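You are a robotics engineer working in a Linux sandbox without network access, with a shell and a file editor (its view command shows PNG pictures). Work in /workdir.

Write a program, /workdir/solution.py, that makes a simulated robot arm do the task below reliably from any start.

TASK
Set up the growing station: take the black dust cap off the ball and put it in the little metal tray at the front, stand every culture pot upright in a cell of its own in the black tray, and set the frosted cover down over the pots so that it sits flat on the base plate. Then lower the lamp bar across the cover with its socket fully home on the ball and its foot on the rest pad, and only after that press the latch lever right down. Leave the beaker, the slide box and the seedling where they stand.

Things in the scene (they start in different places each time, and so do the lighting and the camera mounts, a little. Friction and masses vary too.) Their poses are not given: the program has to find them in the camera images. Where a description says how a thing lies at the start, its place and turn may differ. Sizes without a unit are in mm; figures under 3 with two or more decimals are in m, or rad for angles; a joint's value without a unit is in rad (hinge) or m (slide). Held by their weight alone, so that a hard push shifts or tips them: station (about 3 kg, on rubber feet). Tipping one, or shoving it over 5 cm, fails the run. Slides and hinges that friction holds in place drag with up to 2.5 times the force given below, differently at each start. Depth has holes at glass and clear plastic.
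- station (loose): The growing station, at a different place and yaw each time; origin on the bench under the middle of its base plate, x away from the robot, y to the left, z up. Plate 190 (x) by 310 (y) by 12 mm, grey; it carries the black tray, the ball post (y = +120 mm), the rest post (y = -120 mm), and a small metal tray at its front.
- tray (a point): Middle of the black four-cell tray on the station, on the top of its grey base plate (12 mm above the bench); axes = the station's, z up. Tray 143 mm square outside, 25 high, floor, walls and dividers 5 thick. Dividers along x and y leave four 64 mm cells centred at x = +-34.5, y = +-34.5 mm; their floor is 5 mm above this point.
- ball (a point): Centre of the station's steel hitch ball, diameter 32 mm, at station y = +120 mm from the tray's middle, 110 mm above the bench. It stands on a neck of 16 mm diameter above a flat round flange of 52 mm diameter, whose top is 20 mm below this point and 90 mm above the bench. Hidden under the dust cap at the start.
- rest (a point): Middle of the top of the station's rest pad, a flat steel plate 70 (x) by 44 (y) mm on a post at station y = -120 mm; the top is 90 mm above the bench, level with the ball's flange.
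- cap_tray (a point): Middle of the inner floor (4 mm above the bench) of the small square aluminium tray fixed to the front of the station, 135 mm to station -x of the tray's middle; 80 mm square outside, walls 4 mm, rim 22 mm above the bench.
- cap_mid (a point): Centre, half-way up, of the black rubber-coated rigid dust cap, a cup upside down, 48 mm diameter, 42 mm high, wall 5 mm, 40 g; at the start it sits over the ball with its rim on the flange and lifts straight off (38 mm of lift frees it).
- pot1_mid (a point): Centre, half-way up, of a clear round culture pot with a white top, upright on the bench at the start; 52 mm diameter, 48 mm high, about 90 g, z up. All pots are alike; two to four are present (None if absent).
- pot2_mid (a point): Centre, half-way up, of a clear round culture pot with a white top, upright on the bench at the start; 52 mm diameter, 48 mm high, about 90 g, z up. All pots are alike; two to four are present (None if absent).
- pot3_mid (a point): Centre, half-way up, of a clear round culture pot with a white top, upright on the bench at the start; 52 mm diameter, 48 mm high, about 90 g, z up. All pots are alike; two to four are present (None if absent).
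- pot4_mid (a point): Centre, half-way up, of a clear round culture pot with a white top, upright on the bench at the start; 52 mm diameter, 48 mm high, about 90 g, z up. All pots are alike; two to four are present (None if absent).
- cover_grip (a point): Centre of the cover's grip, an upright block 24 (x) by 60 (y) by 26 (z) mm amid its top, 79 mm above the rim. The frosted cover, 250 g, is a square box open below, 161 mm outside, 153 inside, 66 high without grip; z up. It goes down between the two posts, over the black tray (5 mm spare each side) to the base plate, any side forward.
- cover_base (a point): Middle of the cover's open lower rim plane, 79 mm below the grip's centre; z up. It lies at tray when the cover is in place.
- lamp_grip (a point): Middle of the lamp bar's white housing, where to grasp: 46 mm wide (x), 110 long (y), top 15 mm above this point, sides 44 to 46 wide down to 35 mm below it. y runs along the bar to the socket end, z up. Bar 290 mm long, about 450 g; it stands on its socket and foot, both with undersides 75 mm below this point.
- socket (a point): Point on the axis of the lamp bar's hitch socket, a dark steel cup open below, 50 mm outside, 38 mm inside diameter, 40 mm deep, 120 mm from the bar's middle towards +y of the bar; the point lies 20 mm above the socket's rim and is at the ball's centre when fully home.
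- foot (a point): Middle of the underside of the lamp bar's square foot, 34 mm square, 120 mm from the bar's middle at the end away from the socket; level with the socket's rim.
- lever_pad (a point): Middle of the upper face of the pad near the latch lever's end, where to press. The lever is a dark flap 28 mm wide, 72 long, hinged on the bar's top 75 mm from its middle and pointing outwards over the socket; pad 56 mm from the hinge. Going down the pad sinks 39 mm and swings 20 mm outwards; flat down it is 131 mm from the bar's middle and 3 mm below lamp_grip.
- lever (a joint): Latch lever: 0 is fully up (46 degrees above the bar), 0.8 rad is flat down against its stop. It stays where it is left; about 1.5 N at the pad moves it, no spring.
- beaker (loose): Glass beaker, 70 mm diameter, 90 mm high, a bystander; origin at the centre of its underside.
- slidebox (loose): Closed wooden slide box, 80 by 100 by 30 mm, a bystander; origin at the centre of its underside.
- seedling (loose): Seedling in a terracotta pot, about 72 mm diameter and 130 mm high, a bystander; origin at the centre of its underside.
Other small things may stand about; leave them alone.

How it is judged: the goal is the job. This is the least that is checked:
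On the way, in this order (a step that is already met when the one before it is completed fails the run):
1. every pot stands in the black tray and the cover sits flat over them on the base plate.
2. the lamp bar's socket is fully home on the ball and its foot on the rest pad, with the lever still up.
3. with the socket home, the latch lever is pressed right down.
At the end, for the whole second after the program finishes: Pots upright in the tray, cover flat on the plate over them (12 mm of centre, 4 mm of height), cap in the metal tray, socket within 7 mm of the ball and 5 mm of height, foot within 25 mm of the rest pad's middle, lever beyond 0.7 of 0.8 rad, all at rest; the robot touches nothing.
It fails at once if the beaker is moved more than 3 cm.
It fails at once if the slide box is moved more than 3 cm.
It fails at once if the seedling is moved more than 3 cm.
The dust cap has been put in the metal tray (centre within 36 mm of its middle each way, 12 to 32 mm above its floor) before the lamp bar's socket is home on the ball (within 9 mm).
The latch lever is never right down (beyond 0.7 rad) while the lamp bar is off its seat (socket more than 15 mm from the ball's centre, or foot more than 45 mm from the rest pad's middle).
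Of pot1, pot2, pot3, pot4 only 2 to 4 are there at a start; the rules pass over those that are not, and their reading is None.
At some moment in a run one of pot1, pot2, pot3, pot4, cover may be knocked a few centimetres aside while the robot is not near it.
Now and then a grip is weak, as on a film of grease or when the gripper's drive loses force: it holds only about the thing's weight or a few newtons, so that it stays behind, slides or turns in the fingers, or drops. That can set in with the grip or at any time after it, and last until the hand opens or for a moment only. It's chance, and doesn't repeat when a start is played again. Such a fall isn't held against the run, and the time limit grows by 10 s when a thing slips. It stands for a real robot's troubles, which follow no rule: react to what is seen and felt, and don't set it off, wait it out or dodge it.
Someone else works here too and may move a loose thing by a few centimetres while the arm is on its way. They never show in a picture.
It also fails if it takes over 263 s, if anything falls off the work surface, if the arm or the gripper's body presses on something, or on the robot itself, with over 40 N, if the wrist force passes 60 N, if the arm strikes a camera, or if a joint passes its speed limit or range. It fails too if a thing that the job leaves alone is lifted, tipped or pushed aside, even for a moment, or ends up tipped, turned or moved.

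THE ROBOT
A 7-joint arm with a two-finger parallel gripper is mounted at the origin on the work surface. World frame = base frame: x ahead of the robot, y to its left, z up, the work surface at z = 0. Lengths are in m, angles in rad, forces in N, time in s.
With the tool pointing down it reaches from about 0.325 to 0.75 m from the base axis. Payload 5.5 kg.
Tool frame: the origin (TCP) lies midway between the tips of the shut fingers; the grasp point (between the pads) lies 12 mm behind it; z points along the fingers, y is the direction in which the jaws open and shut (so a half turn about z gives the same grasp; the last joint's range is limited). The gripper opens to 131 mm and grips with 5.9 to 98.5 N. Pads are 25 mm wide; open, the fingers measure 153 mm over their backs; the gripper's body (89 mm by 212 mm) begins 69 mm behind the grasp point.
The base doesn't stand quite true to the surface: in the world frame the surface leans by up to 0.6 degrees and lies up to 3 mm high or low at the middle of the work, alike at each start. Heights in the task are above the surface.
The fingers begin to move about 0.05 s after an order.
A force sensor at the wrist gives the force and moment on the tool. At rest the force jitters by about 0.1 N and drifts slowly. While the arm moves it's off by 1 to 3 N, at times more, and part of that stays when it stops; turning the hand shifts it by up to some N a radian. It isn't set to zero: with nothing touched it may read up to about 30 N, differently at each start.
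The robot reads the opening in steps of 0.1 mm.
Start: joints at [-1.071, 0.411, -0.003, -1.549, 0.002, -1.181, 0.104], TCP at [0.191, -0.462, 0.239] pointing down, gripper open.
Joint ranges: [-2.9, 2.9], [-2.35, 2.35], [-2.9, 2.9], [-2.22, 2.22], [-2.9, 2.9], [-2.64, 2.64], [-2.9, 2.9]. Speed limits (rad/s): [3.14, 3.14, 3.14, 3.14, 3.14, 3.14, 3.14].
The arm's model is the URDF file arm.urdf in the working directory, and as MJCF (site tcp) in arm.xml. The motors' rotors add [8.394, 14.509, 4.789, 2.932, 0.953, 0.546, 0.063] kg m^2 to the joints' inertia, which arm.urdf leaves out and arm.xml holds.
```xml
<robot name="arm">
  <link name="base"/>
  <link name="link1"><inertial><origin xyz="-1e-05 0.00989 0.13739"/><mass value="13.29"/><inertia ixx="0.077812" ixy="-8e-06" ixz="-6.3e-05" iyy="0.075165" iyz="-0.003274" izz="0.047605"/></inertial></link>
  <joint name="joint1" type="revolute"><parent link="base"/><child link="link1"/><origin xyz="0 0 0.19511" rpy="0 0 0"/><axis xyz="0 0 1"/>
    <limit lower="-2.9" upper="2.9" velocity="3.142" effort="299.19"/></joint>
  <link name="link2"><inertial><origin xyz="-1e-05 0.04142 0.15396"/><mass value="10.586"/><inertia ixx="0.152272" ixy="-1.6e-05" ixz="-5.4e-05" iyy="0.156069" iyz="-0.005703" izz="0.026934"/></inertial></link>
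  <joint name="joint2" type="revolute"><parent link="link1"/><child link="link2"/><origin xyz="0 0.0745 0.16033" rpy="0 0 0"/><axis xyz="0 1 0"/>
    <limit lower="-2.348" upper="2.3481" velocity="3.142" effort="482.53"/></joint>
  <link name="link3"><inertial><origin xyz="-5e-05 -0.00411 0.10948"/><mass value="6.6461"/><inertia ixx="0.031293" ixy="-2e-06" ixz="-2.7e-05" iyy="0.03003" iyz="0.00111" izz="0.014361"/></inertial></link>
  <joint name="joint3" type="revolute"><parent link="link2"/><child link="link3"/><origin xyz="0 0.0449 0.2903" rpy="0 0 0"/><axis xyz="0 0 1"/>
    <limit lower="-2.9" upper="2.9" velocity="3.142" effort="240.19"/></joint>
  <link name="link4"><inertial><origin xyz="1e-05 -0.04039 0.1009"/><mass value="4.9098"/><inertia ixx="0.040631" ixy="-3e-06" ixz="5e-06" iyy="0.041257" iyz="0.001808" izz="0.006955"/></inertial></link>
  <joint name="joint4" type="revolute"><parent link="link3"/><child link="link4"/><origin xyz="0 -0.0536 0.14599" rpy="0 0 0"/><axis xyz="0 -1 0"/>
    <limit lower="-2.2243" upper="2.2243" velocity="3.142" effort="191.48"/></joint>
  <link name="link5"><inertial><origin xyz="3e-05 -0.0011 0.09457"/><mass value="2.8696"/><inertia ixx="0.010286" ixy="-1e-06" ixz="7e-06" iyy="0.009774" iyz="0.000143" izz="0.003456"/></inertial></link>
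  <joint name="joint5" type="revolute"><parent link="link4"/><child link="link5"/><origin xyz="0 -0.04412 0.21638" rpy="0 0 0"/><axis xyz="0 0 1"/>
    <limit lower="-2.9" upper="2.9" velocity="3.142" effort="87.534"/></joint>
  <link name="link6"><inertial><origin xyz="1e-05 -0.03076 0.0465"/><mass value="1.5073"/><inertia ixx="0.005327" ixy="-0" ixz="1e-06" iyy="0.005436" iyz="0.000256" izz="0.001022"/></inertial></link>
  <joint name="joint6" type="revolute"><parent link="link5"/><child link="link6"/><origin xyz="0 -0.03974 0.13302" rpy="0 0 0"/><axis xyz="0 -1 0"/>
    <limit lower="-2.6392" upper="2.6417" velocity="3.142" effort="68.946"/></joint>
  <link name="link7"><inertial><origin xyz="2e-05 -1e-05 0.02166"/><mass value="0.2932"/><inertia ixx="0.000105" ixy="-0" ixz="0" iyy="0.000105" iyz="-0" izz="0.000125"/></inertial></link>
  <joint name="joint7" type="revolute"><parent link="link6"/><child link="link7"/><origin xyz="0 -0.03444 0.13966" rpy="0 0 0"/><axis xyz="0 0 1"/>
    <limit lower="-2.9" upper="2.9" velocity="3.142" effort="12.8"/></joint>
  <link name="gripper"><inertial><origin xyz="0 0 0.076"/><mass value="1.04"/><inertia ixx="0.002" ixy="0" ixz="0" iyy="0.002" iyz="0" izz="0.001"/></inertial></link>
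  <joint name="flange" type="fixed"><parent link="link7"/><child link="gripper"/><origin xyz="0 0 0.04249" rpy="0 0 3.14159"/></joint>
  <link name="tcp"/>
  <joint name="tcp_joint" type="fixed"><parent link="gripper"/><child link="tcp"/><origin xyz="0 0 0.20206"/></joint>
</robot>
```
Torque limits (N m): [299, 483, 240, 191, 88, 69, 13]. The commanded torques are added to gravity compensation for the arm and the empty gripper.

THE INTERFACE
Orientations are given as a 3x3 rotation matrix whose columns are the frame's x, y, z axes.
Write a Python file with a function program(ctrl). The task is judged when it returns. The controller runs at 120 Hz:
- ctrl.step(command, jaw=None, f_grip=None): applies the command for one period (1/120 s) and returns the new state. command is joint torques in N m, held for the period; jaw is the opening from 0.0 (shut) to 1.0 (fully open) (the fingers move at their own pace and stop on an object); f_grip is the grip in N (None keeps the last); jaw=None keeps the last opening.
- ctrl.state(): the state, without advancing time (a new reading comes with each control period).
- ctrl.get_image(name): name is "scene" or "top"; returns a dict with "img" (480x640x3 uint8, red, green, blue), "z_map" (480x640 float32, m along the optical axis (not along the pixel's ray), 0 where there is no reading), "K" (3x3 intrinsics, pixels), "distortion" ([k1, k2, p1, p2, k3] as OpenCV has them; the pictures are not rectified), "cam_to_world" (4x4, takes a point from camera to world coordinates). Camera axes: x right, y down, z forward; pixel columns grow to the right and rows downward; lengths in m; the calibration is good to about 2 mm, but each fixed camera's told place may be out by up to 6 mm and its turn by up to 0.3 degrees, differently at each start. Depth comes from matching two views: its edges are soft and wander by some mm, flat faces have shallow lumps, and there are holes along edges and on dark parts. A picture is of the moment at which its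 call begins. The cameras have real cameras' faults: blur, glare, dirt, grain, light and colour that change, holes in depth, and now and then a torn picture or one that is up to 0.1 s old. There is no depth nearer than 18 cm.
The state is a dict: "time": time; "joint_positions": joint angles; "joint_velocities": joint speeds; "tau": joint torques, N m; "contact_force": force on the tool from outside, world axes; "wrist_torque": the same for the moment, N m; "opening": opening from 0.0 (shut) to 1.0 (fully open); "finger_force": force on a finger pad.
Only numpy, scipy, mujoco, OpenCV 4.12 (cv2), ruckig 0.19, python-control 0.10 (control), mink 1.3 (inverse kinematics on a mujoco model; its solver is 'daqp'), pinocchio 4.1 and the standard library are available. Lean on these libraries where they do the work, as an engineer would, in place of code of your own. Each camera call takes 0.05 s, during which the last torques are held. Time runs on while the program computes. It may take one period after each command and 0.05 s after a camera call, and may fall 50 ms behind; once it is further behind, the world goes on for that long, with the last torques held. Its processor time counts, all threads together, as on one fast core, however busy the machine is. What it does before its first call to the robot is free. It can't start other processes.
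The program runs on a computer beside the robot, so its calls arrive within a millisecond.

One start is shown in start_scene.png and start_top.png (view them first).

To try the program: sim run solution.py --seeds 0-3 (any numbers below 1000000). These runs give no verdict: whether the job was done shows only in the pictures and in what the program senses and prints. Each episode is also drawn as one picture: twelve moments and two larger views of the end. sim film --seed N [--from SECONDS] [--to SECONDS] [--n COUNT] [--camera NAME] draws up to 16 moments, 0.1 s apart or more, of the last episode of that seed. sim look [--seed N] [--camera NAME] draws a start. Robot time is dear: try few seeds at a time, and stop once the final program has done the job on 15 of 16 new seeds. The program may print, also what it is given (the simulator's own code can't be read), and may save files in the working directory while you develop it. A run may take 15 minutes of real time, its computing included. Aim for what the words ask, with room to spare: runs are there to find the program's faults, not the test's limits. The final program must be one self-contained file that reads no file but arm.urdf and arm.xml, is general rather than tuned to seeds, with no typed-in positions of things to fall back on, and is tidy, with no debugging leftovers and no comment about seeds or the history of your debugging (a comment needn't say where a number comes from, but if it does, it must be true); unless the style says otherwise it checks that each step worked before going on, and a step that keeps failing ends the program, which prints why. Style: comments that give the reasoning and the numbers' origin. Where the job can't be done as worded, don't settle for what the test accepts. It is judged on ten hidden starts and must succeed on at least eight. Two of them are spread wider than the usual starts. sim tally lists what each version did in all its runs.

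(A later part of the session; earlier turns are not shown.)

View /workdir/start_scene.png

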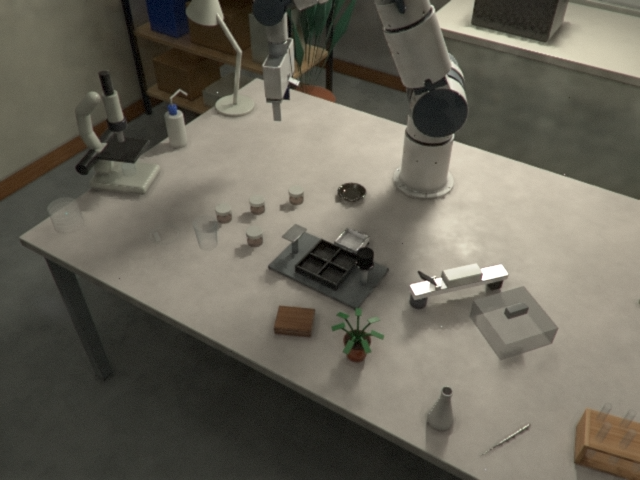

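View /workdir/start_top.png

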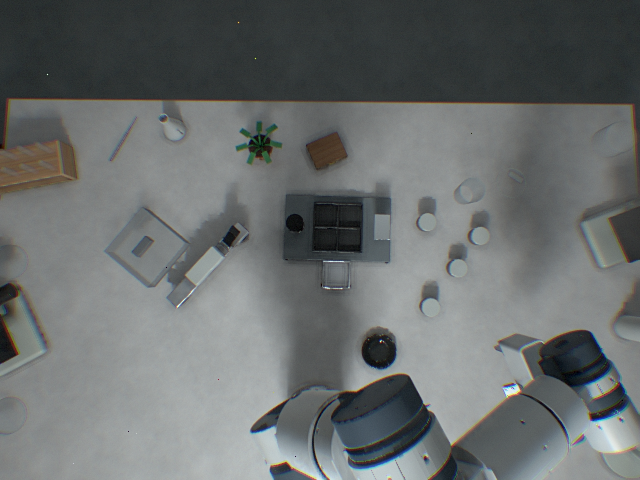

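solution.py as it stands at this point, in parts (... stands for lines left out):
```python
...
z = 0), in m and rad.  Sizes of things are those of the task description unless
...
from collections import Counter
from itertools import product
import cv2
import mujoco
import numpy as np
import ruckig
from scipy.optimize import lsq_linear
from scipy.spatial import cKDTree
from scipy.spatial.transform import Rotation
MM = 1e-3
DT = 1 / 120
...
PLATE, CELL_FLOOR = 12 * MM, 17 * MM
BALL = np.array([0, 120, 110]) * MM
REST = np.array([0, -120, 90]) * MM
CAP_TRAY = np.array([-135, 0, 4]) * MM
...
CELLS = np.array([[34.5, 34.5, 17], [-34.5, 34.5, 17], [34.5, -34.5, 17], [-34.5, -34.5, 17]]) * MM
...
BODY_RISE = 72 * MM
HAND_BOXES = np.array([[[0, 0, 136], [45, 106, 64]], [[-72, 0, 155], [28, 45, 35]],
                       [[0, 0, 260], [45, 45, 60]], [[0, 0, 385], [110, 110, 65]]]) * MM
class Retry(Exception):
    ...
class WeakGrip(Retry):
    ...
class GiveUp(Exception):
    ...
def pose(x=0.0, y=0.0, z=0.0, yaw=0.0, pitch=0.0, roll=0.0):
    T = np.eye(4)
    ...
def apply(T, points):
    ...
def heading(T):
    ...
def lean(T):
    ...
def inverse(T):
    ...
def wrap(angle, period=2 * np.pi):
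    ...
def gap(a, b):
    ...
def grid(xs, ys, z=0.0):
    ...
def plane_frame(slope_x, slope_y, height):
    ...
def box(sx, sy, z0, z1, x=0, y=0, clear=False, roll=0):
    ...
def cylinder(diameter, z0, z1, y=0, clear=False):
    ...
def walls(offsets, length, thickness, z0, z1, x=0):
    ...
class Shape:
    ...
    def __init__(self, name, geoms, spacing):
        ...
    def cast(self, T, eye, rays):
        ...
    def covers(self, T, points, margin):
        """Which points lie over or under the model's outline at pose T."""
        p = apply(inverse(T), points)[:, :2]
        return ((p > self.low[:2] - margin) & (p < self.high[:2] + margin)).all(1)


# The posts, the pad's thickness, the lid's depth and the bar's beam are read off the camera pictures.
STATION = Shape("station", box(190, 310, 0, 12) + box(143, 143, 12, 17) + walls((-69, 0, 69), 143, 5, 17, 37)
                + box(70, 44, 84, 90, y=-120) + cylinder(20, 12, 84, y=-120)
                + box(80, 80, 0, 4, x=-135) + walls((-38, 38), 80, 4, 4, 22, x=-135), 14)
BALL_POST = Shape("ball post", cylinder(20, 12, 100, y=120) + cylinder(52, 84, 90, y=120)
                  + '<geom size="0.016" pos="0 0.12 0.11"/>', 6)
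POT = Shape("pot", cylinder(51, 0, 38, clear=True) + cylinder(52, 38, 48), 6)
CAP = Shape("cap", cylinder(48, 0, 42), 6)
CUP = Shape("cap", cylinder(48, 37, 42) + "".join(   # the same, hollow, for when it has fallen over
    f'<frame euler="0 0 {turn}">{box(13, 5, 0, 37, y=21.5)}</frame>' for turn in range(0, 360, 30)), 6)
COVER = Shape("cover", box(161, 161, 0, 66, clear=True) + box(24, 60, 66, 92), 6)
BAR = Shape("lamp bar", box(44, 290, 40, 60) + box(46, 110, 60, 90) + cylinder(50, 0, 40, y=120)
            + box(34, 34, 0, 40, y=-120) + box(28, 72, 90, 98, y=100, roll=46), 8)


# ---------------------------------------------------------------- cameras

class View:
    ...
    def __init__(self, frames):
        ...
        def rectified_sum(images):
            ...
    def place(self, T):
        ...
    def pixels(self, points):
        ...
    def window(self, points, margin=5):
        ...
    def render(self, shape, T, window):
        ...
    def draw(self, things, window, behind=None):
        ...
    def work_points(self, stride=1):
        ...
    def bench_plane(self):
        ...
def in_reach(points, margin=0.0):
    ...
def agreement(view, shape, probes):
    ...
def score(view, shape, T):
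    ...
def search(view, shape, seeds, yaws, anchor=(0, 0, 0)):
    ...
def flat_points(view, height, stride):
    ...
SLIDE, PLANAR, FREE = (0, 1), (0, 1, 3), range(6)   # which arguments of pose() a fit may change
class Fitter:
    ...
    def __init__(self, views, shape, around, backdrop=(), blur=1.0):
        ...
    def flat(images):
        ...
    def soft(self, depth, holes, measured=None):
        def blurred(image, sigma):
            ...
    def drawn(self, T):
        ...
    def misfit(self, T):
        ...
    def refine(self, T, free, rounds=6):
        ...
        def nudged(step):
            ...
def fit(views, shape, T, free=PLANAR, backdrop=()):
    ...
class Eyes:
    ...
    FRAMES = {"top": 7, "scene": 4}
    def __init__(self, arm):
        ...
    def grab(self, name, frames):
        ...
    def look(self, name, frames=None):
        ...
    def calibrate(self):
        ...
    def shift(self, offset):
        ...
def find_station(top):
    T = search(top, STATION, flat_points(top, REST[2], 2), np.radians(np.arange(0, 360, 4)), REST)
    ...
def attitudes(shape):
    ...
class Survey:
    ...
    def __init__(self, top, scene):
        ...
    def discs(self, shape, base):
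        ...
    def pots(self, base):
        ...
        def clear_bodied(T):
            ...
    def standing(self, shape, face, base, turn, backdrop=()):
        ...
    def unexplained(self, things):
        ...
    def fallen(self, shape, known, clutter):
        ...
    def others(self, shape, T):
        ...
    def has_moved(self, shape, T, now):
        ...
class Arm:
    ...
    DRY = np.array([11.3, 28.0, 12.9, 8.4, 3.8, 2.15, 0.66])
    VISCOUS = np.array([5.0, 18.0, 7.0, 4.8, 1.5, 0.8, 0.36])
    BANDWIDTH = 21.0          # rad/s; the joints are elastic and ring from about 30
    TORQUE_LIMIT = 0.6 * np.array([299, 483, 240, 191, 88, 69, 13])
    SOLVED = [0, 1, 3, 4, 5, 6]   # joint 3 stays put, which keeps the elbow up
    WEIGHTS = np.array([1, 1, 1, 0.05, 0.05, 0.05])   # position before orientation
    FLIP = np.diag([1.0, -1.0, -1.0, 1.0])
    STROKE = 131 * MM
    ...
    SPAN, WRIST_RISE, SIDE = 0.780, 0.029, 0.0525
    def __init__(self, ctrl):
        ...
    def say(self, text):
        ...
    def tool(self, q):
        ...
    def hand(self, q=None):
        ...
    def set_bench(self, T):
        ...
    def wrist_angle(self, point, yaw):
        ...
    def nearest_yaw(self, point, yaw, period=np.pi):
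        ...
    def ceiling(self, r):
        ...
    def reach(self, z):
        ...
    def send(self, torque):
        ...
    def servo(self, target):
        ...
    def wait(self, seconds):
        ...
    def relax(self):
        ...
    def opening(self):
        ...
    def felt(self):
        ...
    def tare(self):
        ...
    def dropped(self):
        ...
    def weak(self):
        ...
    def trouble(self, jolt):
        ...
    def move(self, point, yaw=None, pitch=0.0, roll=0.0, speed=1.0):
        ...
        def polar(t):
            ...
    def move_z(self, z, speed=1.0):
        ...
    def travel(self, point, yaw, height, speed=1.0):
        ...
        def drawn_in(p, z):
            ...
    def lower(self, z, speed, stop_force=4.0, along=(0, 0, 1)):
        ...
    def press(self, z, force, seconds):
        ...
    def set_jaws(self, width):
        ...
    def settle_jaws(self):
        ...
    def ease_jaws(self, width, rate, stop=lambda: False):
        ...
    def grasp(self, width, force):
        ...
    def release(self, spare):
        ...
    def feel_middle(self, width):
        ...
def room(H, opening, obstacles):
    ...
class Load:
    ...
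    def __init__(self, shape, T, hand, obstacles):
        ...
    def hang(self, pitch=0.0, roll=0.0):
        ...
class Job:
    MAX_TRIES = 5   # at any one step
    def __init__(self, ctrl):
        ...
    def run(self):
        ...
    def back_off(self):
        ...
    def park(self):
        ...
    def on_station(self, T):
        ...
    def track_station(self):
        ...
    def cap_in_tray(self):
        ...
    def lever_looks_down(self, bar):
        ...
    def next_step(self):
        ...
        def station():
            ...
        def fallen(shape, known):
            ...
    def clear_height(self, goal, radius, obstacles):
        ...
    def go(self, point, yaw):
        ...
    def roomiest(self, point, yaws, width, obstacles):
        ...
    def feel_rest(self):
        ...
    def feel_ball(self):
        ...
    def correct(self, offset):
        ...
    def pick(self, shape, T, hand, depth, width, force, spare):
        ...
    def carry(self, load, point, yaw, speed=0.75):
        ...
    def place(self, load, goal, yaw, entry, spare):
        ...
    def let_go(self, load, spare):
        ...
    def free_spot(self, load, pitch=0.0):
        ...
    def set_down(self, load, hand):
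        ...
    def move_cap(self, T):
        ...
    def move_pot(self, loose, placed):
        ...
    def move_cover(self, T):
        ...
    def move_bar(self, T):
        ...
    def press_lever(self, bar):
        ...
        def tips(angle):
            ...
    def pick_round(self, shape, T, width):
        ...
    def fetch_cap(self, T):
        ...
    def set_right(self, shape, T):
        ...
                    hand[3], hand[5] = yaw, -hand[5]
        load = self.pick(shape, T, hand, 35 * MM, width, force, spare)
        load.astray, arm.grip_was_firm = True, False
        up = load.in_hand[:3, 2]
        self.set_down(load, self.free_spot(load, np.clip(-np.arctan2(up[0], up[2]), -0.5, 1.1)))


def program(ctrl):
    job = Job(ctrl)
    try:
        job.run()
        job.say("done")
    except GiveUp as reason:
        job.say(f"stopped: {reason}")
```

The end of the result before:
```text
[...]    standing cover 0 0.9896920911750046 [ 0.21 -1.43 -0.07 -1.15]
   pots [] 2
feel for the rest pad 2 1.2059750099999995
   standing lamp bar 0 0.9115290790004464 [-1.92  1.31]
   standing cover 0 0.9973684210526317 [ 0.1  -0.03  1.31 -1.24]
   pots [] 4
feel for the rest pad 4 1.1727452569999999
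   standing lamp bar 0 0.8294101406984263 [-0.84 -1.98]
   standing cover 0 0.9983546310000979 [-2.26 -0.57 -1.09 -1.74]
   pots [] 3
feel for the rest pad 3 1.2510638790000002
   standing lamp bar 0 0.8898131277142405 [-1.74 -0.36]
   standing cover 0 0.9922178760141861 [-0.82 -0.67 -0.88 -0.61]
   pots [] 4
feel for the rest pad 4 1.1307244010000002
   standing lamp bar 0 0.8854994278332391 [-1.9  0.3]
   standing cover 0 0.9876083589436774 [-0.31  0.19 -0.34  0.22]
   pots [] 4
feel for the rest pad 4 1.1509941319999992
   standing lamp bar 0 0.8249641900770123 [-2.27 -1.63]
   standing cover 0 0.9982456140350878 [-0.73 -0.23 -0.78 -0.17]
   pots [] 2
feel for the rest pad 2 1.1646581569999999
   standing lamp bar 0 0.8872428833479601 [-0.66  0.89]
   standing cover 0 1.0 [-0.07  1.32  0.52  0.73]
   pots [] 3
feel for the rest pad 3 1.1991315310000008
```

```bash
cd /workdir; sed -i 's/box(28, 72, 90, 98, y=100, roll=46)/box(28, 72, 90, 95, y=100, roll=46)/' solution.py
cat > inj.py <<'E'
exec(open('dev.py').read().replace('def program(','def base('))
PLANS={8188:[('cap',.5),('pot',.5),('pot',.8)],2349:[('pot',.7),('cover',.75)],27872:[('cover',.4),('lamp bar',.5)],70368:[('cap',.3),('lamp bar',.8)]}
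if os.path.exists('plans.txt'): PLANS=eval(open('plans.txt').read())
def program(ctrl):
    plan=list(PLANS.get(int(abs(ctrl.state()['contact_force'][0])*1e4%1e5+.5),PLANS.get(0,[])))
    print(plan)
    def hook(job,NS):
        st={'load':None,'until':0};pl=job.place
        def place(load,goal,*a):
            st['load']=(load,goal)
            try: return pl(load,goal,*a)
            finally: st['load']=None
        job.place=place
        def h(jaw,f):
            a=job.arm;t=a.state['time']
            if st['load'] and plan and a.held_width:
                l,g=st['load']
                if l.shape.name==plan[0][0] and NS['gap'](a.target,l.origin)>plan[0][1]*NS['gap'](g,l.origin):
                    p=plan.pop(0);print('INJECT',t,p);st['until']=t+(p[2] if len(p)>2 else .25);st['j']=(a.held_width+.006)/.131;st['soft']=len(p)>2
            if t<st['until']: return (jaw,5.9) if st['soft'] else (st['j'],f)
            return jaw,f
        return h
    base(ctrl,hook)
E
time sim run inj.py --seeds 1-4 > o.txt; grep -v "standing\|vacated\|correct" o.txt
```

```text
seed 1: ran (135.65 s, 8.95 s of it while the program computed)
  peaks (forces smoothed over 0.04 s; joint_speed as a share of its limit): {'wrist_N': 9.08, 'joint_speed': 0.74}; upsets: ['pot2 knocked at 42.9 s']
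  printed:
    Traceback (most recent call last):
      File "<string>", line 19, in base
      File "solution.py", line 887, in run
        raise GiveUp(f"could not {name} in {self.MAX_TRIES} tries")
    GiveUp: could not right pot 1 in 5 tries
    [('cap', 0.5), ('pot', 0.5), ('pot', 0.8)]
    data/r08188
       pots [] 2
       2.5 s  feel for the rest pad
       pots [] 2
      13.1 s  move the cap
    INJECT 19.3 ('cap', 0.5)
      19.7 s    the grip has gone weak; going on gently
      19.7 s    it fell out of the hand
       cap in tray 219 [2.53 6.64] 0.041528244972229
       pots [] 2
      23.1 s  feel for the ball
       cap in tray 220 [3.4  6.93] 0.04123874521255494
       pots [] 2
      34.4 s  put pot 1 in
    INJECT 40.9833 ('pot', 0.5)
      41.4 s    the grip has gone weak; going on gently
      41.4 s    it fell out of the hand
       cap in tray 211 [2.82 7.37] 0.040795870780944835
       pots [] 1
       fallen pot 0.865251621149037 1.3843475381485697 [ 0.67 -0.13  0.06] [ 0.06 -0.04 -1.  ]
      45.0 s  right pot 1
       cap in tray 222 [3.1  6.98] 0.042084237098693855
       pots [] 1
       fallen pot 0.865251621149037 1.193289814548938 [ 0.51 -0.25  0.04] [ 0.02 -0.07 -1.  ]
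       fallen pot 0.31036199454258934 0.0 [ 0.49  0.65 -0.04] [ 0.05 -0.98  0.18]
      62.6 s  right pot 1
       cap in tray 217 [2.48 7.38] 0.04125761604309083
       pots [] 1
       fallen pot 0.8589816818653483 1.1321097628341212 [ 0.51 -0.24  0.04] [-0.02 -0.06 -1.  ]
       fallen pot 0.23512272313832525 0.09216689587860084 [ 0.32  0.11 -0.02] [-0.31 -0.95 -0.06]
      79.0 s  right pot 1
       cap in tray 223 [2.65 7.2 ] 0.041672941207885755
       pots [] 1
       fallen pot 1.0376749514504755 1.4763008488880887 [ 0.48 -0.3   0.02] [0.48 0.87 0.07]
      96.4 s  right pot 1
       cap in tray 212 [1.98 7.2 ] 0.04099155282974244
       pots [] 2
     112.7 s  put pot 1 in
    INJECT 120.425 ('pot', 0.8)
     120.7 s    the grip has gone weak; going on gently
     120.9 s    it fell out of the hand
       cap in tray 217 [3.   7.36] 0.04150511837005616
       pots [] 1
       fallen pot 0.893466347925636 1.2396907035252143 [ 0.6  -0.16  0.03] [ 0.87  0.39 -0.29]
     124.4 s  right pot 1
     129.1 s    a finger landed on something
       cap in tray 212 [3.07 6.91] 0.04123568153381349
       pots [] 1
       fallen pot 0.8966013175674803 1.2309098009672355 [ 0.59 -0.16  0.04] [ 0.88  0.36 -0.3 ]
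seed 2: ran (131.0 s, 5.8 s of it while the program computed)
  peaks (forces smoothed over 0.04 s; joint_speed as a share of its limit): {'wrist_N': 9.38, 'joint_speed': 0.74}; upsets: ['pot2 was moved 19 mm at 4.3 s', 'cover knocked at 51.5 s']
  printed:
    []
    data/r02349
       pots [] 3
       2.5 s  feel for the rest pad
       pots [] 3
      12.7 s  move the cap
      17.8 s    the grip is weak; taking it afresh
       touch [0.14 0.81 0.97] [-0.85  2.08 12.13]
       cap in tray 227 [-0.98  1.04] 0.04245566940307617
       pots [] 3
      26.3 s  feel for the ball
       cap in tray 222 [-0.98  0.15] 0.042642613410949715
       pots [] 3
      37.7 s  put pot 1 in
      43.3 s    the grip has gone weak; setting it down
       cap in tray 229 [-1.11 -0.23] 0.04212865447998048
       pots [] 3
      49.1 s  put pot 1 in
       touch [-0.01  0.52 -0.17] [-1.37  1.79 10.5 ]
       cap in tray 224 [-0.74  0.37] 0.04215771770477296
       pots [array([36.7, 35.5])] 2
      62.0 s  put pot 2 in
       touch [-0.09  0.01 -0.3 ] [-0.24  1.14 10.76]
       cap in tray 223 [-0.83 -0.23] 0.04197010612487794
       pots [array([36.5, 35.7]), array([-33.9,  36.3])] 1
      75.3 s  put pot 3 in
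       touch [-0.07  0.21 -0.43] [-1.51  1.56  9.83]
       cap in tray 221 [-0.62  0.16] 0.042164870262146006
       pots [array([36.5, 35.4]), array([ 34.9, -32.4]), array([-33.9,  37.3])] 0
      89.3 s  put the cover on
       touch [-0.02  0.8   1.9 ] [-1.86  1.79  8.46]
       cap in tray 221 [-0.82  0.07] 0.04248911952972413
       pots [] 0
     103.6 s  put the lamp bar on
       touch [0.41 0.51 2.13] [ 1.3  -0.03  4.45]
       socket [  1.48 122.5   90.  ] [   0.95 -117.5    90.  ]
     119.7 s  press the lever
       lever -2.03593111431033 [-0.22  1.49  8.71]
       socket [  1.86 121.02  90.  ] [   0.53 -118.98   90.  ]
       lever seen 20.866753
     129.4 s  done
seed 3: ran (140.98 s, 14.25 s of it while the program computed)
  peaks (forces smoothed over 0.04 s; joint_speed as a share of its limit): {'wrist_N': 26.42, 'joint_speed': 0.75}; upsets: ['pot1 was moved 25 mm at 4.9 s', 'cover knocked at 32.2 s']
  printed:
    Traceback (most recent call last):
      File "solution.py", line 889, in run
        action(*arguments)
        ~~~~~~^^^^^^^^^^^^
      File "solution.py", line 1308, in set_right
        load = self.pick(shape, T, hand, 35 * MM, width, force, spare)
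      File "solution.py", line 1107, in pick
        raise Retry("a finger landed on something")
    Retry: a finger landed on something
    
    During handling of the above exception, another exception occurred:
    
    Traceback (most recent call last):
      File "solution.py", line 901, in back_off
        self.arm.move_z(max(self.arm.target[2], 0.23), 0.6)
        ~~~~~~~~~~~~~~~^^^^^^^^^^^^^^^^^^^^^^^^^^^^^^^^^^^^
      File "solution.py", line 706, in move_z
        self.move([x, y, min(z, self.ceiling(np.hypot(x, y)))], *angles, speed=speed)
        ~~~~~~~~~^^^^^^^^^^^^^^^^^^^^^^^^^^^^^^^^^^^^^^^^^^^^^^^^^^^^^^^^^^^^^^^^^^^^
      File "solution.py", line 702, in move
        raise trouble
    Retry: the hand bumped into something
    
    During handling of the above exception, another exception occurred:
    
    Traceback (most recent call last):
      File "<string>", line 19, in base
      File "solution.py", line 894, in run
        self.back_off()
        ~~~~~~~~~~~~~^^
      File "solution.py", line 903, in back_off
        raise GiveUp(f"cannot back off: {reason}")
    GiveUp: cannot back off: the hand bumped into something
    [('cover', 0.4), ('lamp bar', 0.5)]
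    data/r27872
       pots [] 2
       2.5 s  feel for the rest pad
       pots [] 2
      16.3 s  move the cap
      23.0 s    the grip has gone weak; setting it down
       cap in tray 0
       pots [] 2
       fallen cap 0.9119552543150974 1.565270946657922 [ 0.44  0.16 -0.  ] [-0.04 -0.03  1.  ]
      31.6 s  fetch the cap
       touch [-0.13  0.25 -2.78] [-1.26  1.17 13.31]
       cap in tray 211 [1.08 0.34] 0.04394025421142579
       pots [] 2
      45.0 s  feel for the ball
       cap in tray 200 [0.43 1.26] 0.04397015190124511
       pots [] 2
      56.9 s  put pot 1 in
       touch [-0.2   0.44  1.64] [-1.36  1.15  9.73]
       cap in tray 204 [0.64 1.06] 0.043528350353240965
       pots [array([35.1, 33.3])] 1
      70.2 s  put pot 2 in
      76.7 s    the grip has gone weak; setting it down
       cap in tray 207 [1.08 1.4 ] 0.04370405292510986
       pots [array([35.1, 33.3])] 1
      84.0 s  put pot 2 in
       touch [-0.28  1.    1.51] [-1.4   1.04 11.91]
       cap in tray 207 [1.2  1.33] 0.043301697731018066
       pots [array([35.4, 32.5]), array([-35.2,  34.4])] 0
      98.6 s  put the cover on
    INJECT 105.675 ('cover', 0.4)
     106.0 s    the grip has gone weak; going on gently
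     106.2 s    it fell out of the hand
       cap in tray 205 [0.42 1.39] 0.043212123870849606
       pots [array([34.2, 32.5]), array([-35.5,  34.2])] 0
       fallen cover 1.1702788451585227 2.077724727903168 [0.66 0.35 0.04] [ 0.46 -0.16  0.87]
     109.1 s  right the cover
     113.7 s    the hand bumped into something
       cap in tray 208 [0.19 1.22] 0.04299416160583496
       pots [array([35. , 33.3]), array([-35.8,  33.9])] 0
       fallen cover 1.1682908290002691 2.076231822595486 [0.66 0.35 0.04] [ 0.46 -0.16  0.87]
     116.9 s  right the cover
     121.7 s    the hand bumped into something
       cap in tray 199 [0.62 1.98] 0.04266221141815185
       pots [array([-34.7,  34.7]), array([35.3, 32.5])] 0
       fallen cover 1.1712728532376493 2.077796654637792 [0.66 0.35 0.04] [ 0.46 -0.16  0.87]
     124.9 s  right the cover
     129.6 s    the hand bumped into something
       cap in tray 213 [1.03 0.9 ] 0.04340877151489257
       pots [array([35.4, 33.3]), array([-36.1,  34. ])] 0
       fallen cover 1.1719355252904005 2.0788260563583654 [0.66 0.35 0.04] [ 0.46 -0.16  0.87]
     132.8 s  right the cover
     139.1 s    a finger landed on something
seed 4: ran (118.09 s, 5.11 s of it while the program computed)
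  peaks (forces smoothed over 0.04 s; joint_speed as a share of its limit): {'wrist_N': 8.21, 'joint_speed': 0.64}
  printed:
    []
    data/r70368
       pots [] 3
       2.5 s  feel for the rest pad
       pots [] 3
      12.8 s  move the cap
       touch [-0.14  0.82  0.21] [-0.58  1.87 10.99]
       cap in tray 222 [-1.64  3.03] 0.04581262683868409
       pots [] 3
      25.9 s  feel for the ball
       cap in tray 222 [-1.01  4.22] 0.04546593046188354
       pots [] 3
      37.7 s  put pot 1 in
       touch [-0.04 -0.25  1.19] [-1.39  0.39  7.63]
       cap in tray 126 [ 3.2  -2.27] 0.047672220230102536
       pots [array([35.3, 32.7])] 2
      51.2 s  put pot 2 in
       touch [-0.09  0.03  1.28] [-1.89  0.94  9.14]
       cap in tray 225 [-1.08  3.28] 0.04538876628875732
       pots [array([35.4, 32.7]), array([-35.1,  34.5])] 1
      64.8 s  put pot 3 in
       touch [-0.11  0.42  0.92] [-1.36  1.22  8.16]
       cap in tray 235 [-0.84  4.21] 0.04613589859008789
       pots [array([35.1, 33.1]), array([ 34.2, -34.2]), array([-32.2,  34.8])] 0
      79.2 s  put the cover on
       touch [-0.31  1.07  0.92] [-1.31  0.98  9.31]
       cap in tray 223 [-1.11  3.38] 0.04480802631378174
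       pots [] 0
      93.3 s  put the lamp bar on
       touch [-0.47  1.09  1.31] [-1.33  1.33  8.23]
       socket [ -0.41 117.44  90.  ] [  -0.85 -122.56   90.  ]
     107.3 s  press the lever
       lever -1.2023810432050253 [-0.15  1.64  8.27]
       socket [ -0.31 116.54  90.  ] [  -0.54 -123.46   90.  ]
       lever seen 21.748901
     116.4 s  done
seed 1 drawn, picture: /workdir/pics/film_25_1.png
seed 2 drawn, picture: /workdir/pics/film_25_2.png
seed 3 drawn, picture: /workdir/pics/film_25_3.png
seed 4 drawn, picture: /workdir/pics/film_25_4.png
4 run

real	3m43.000s
user	0m0.022s
sys	0m0.011s
```

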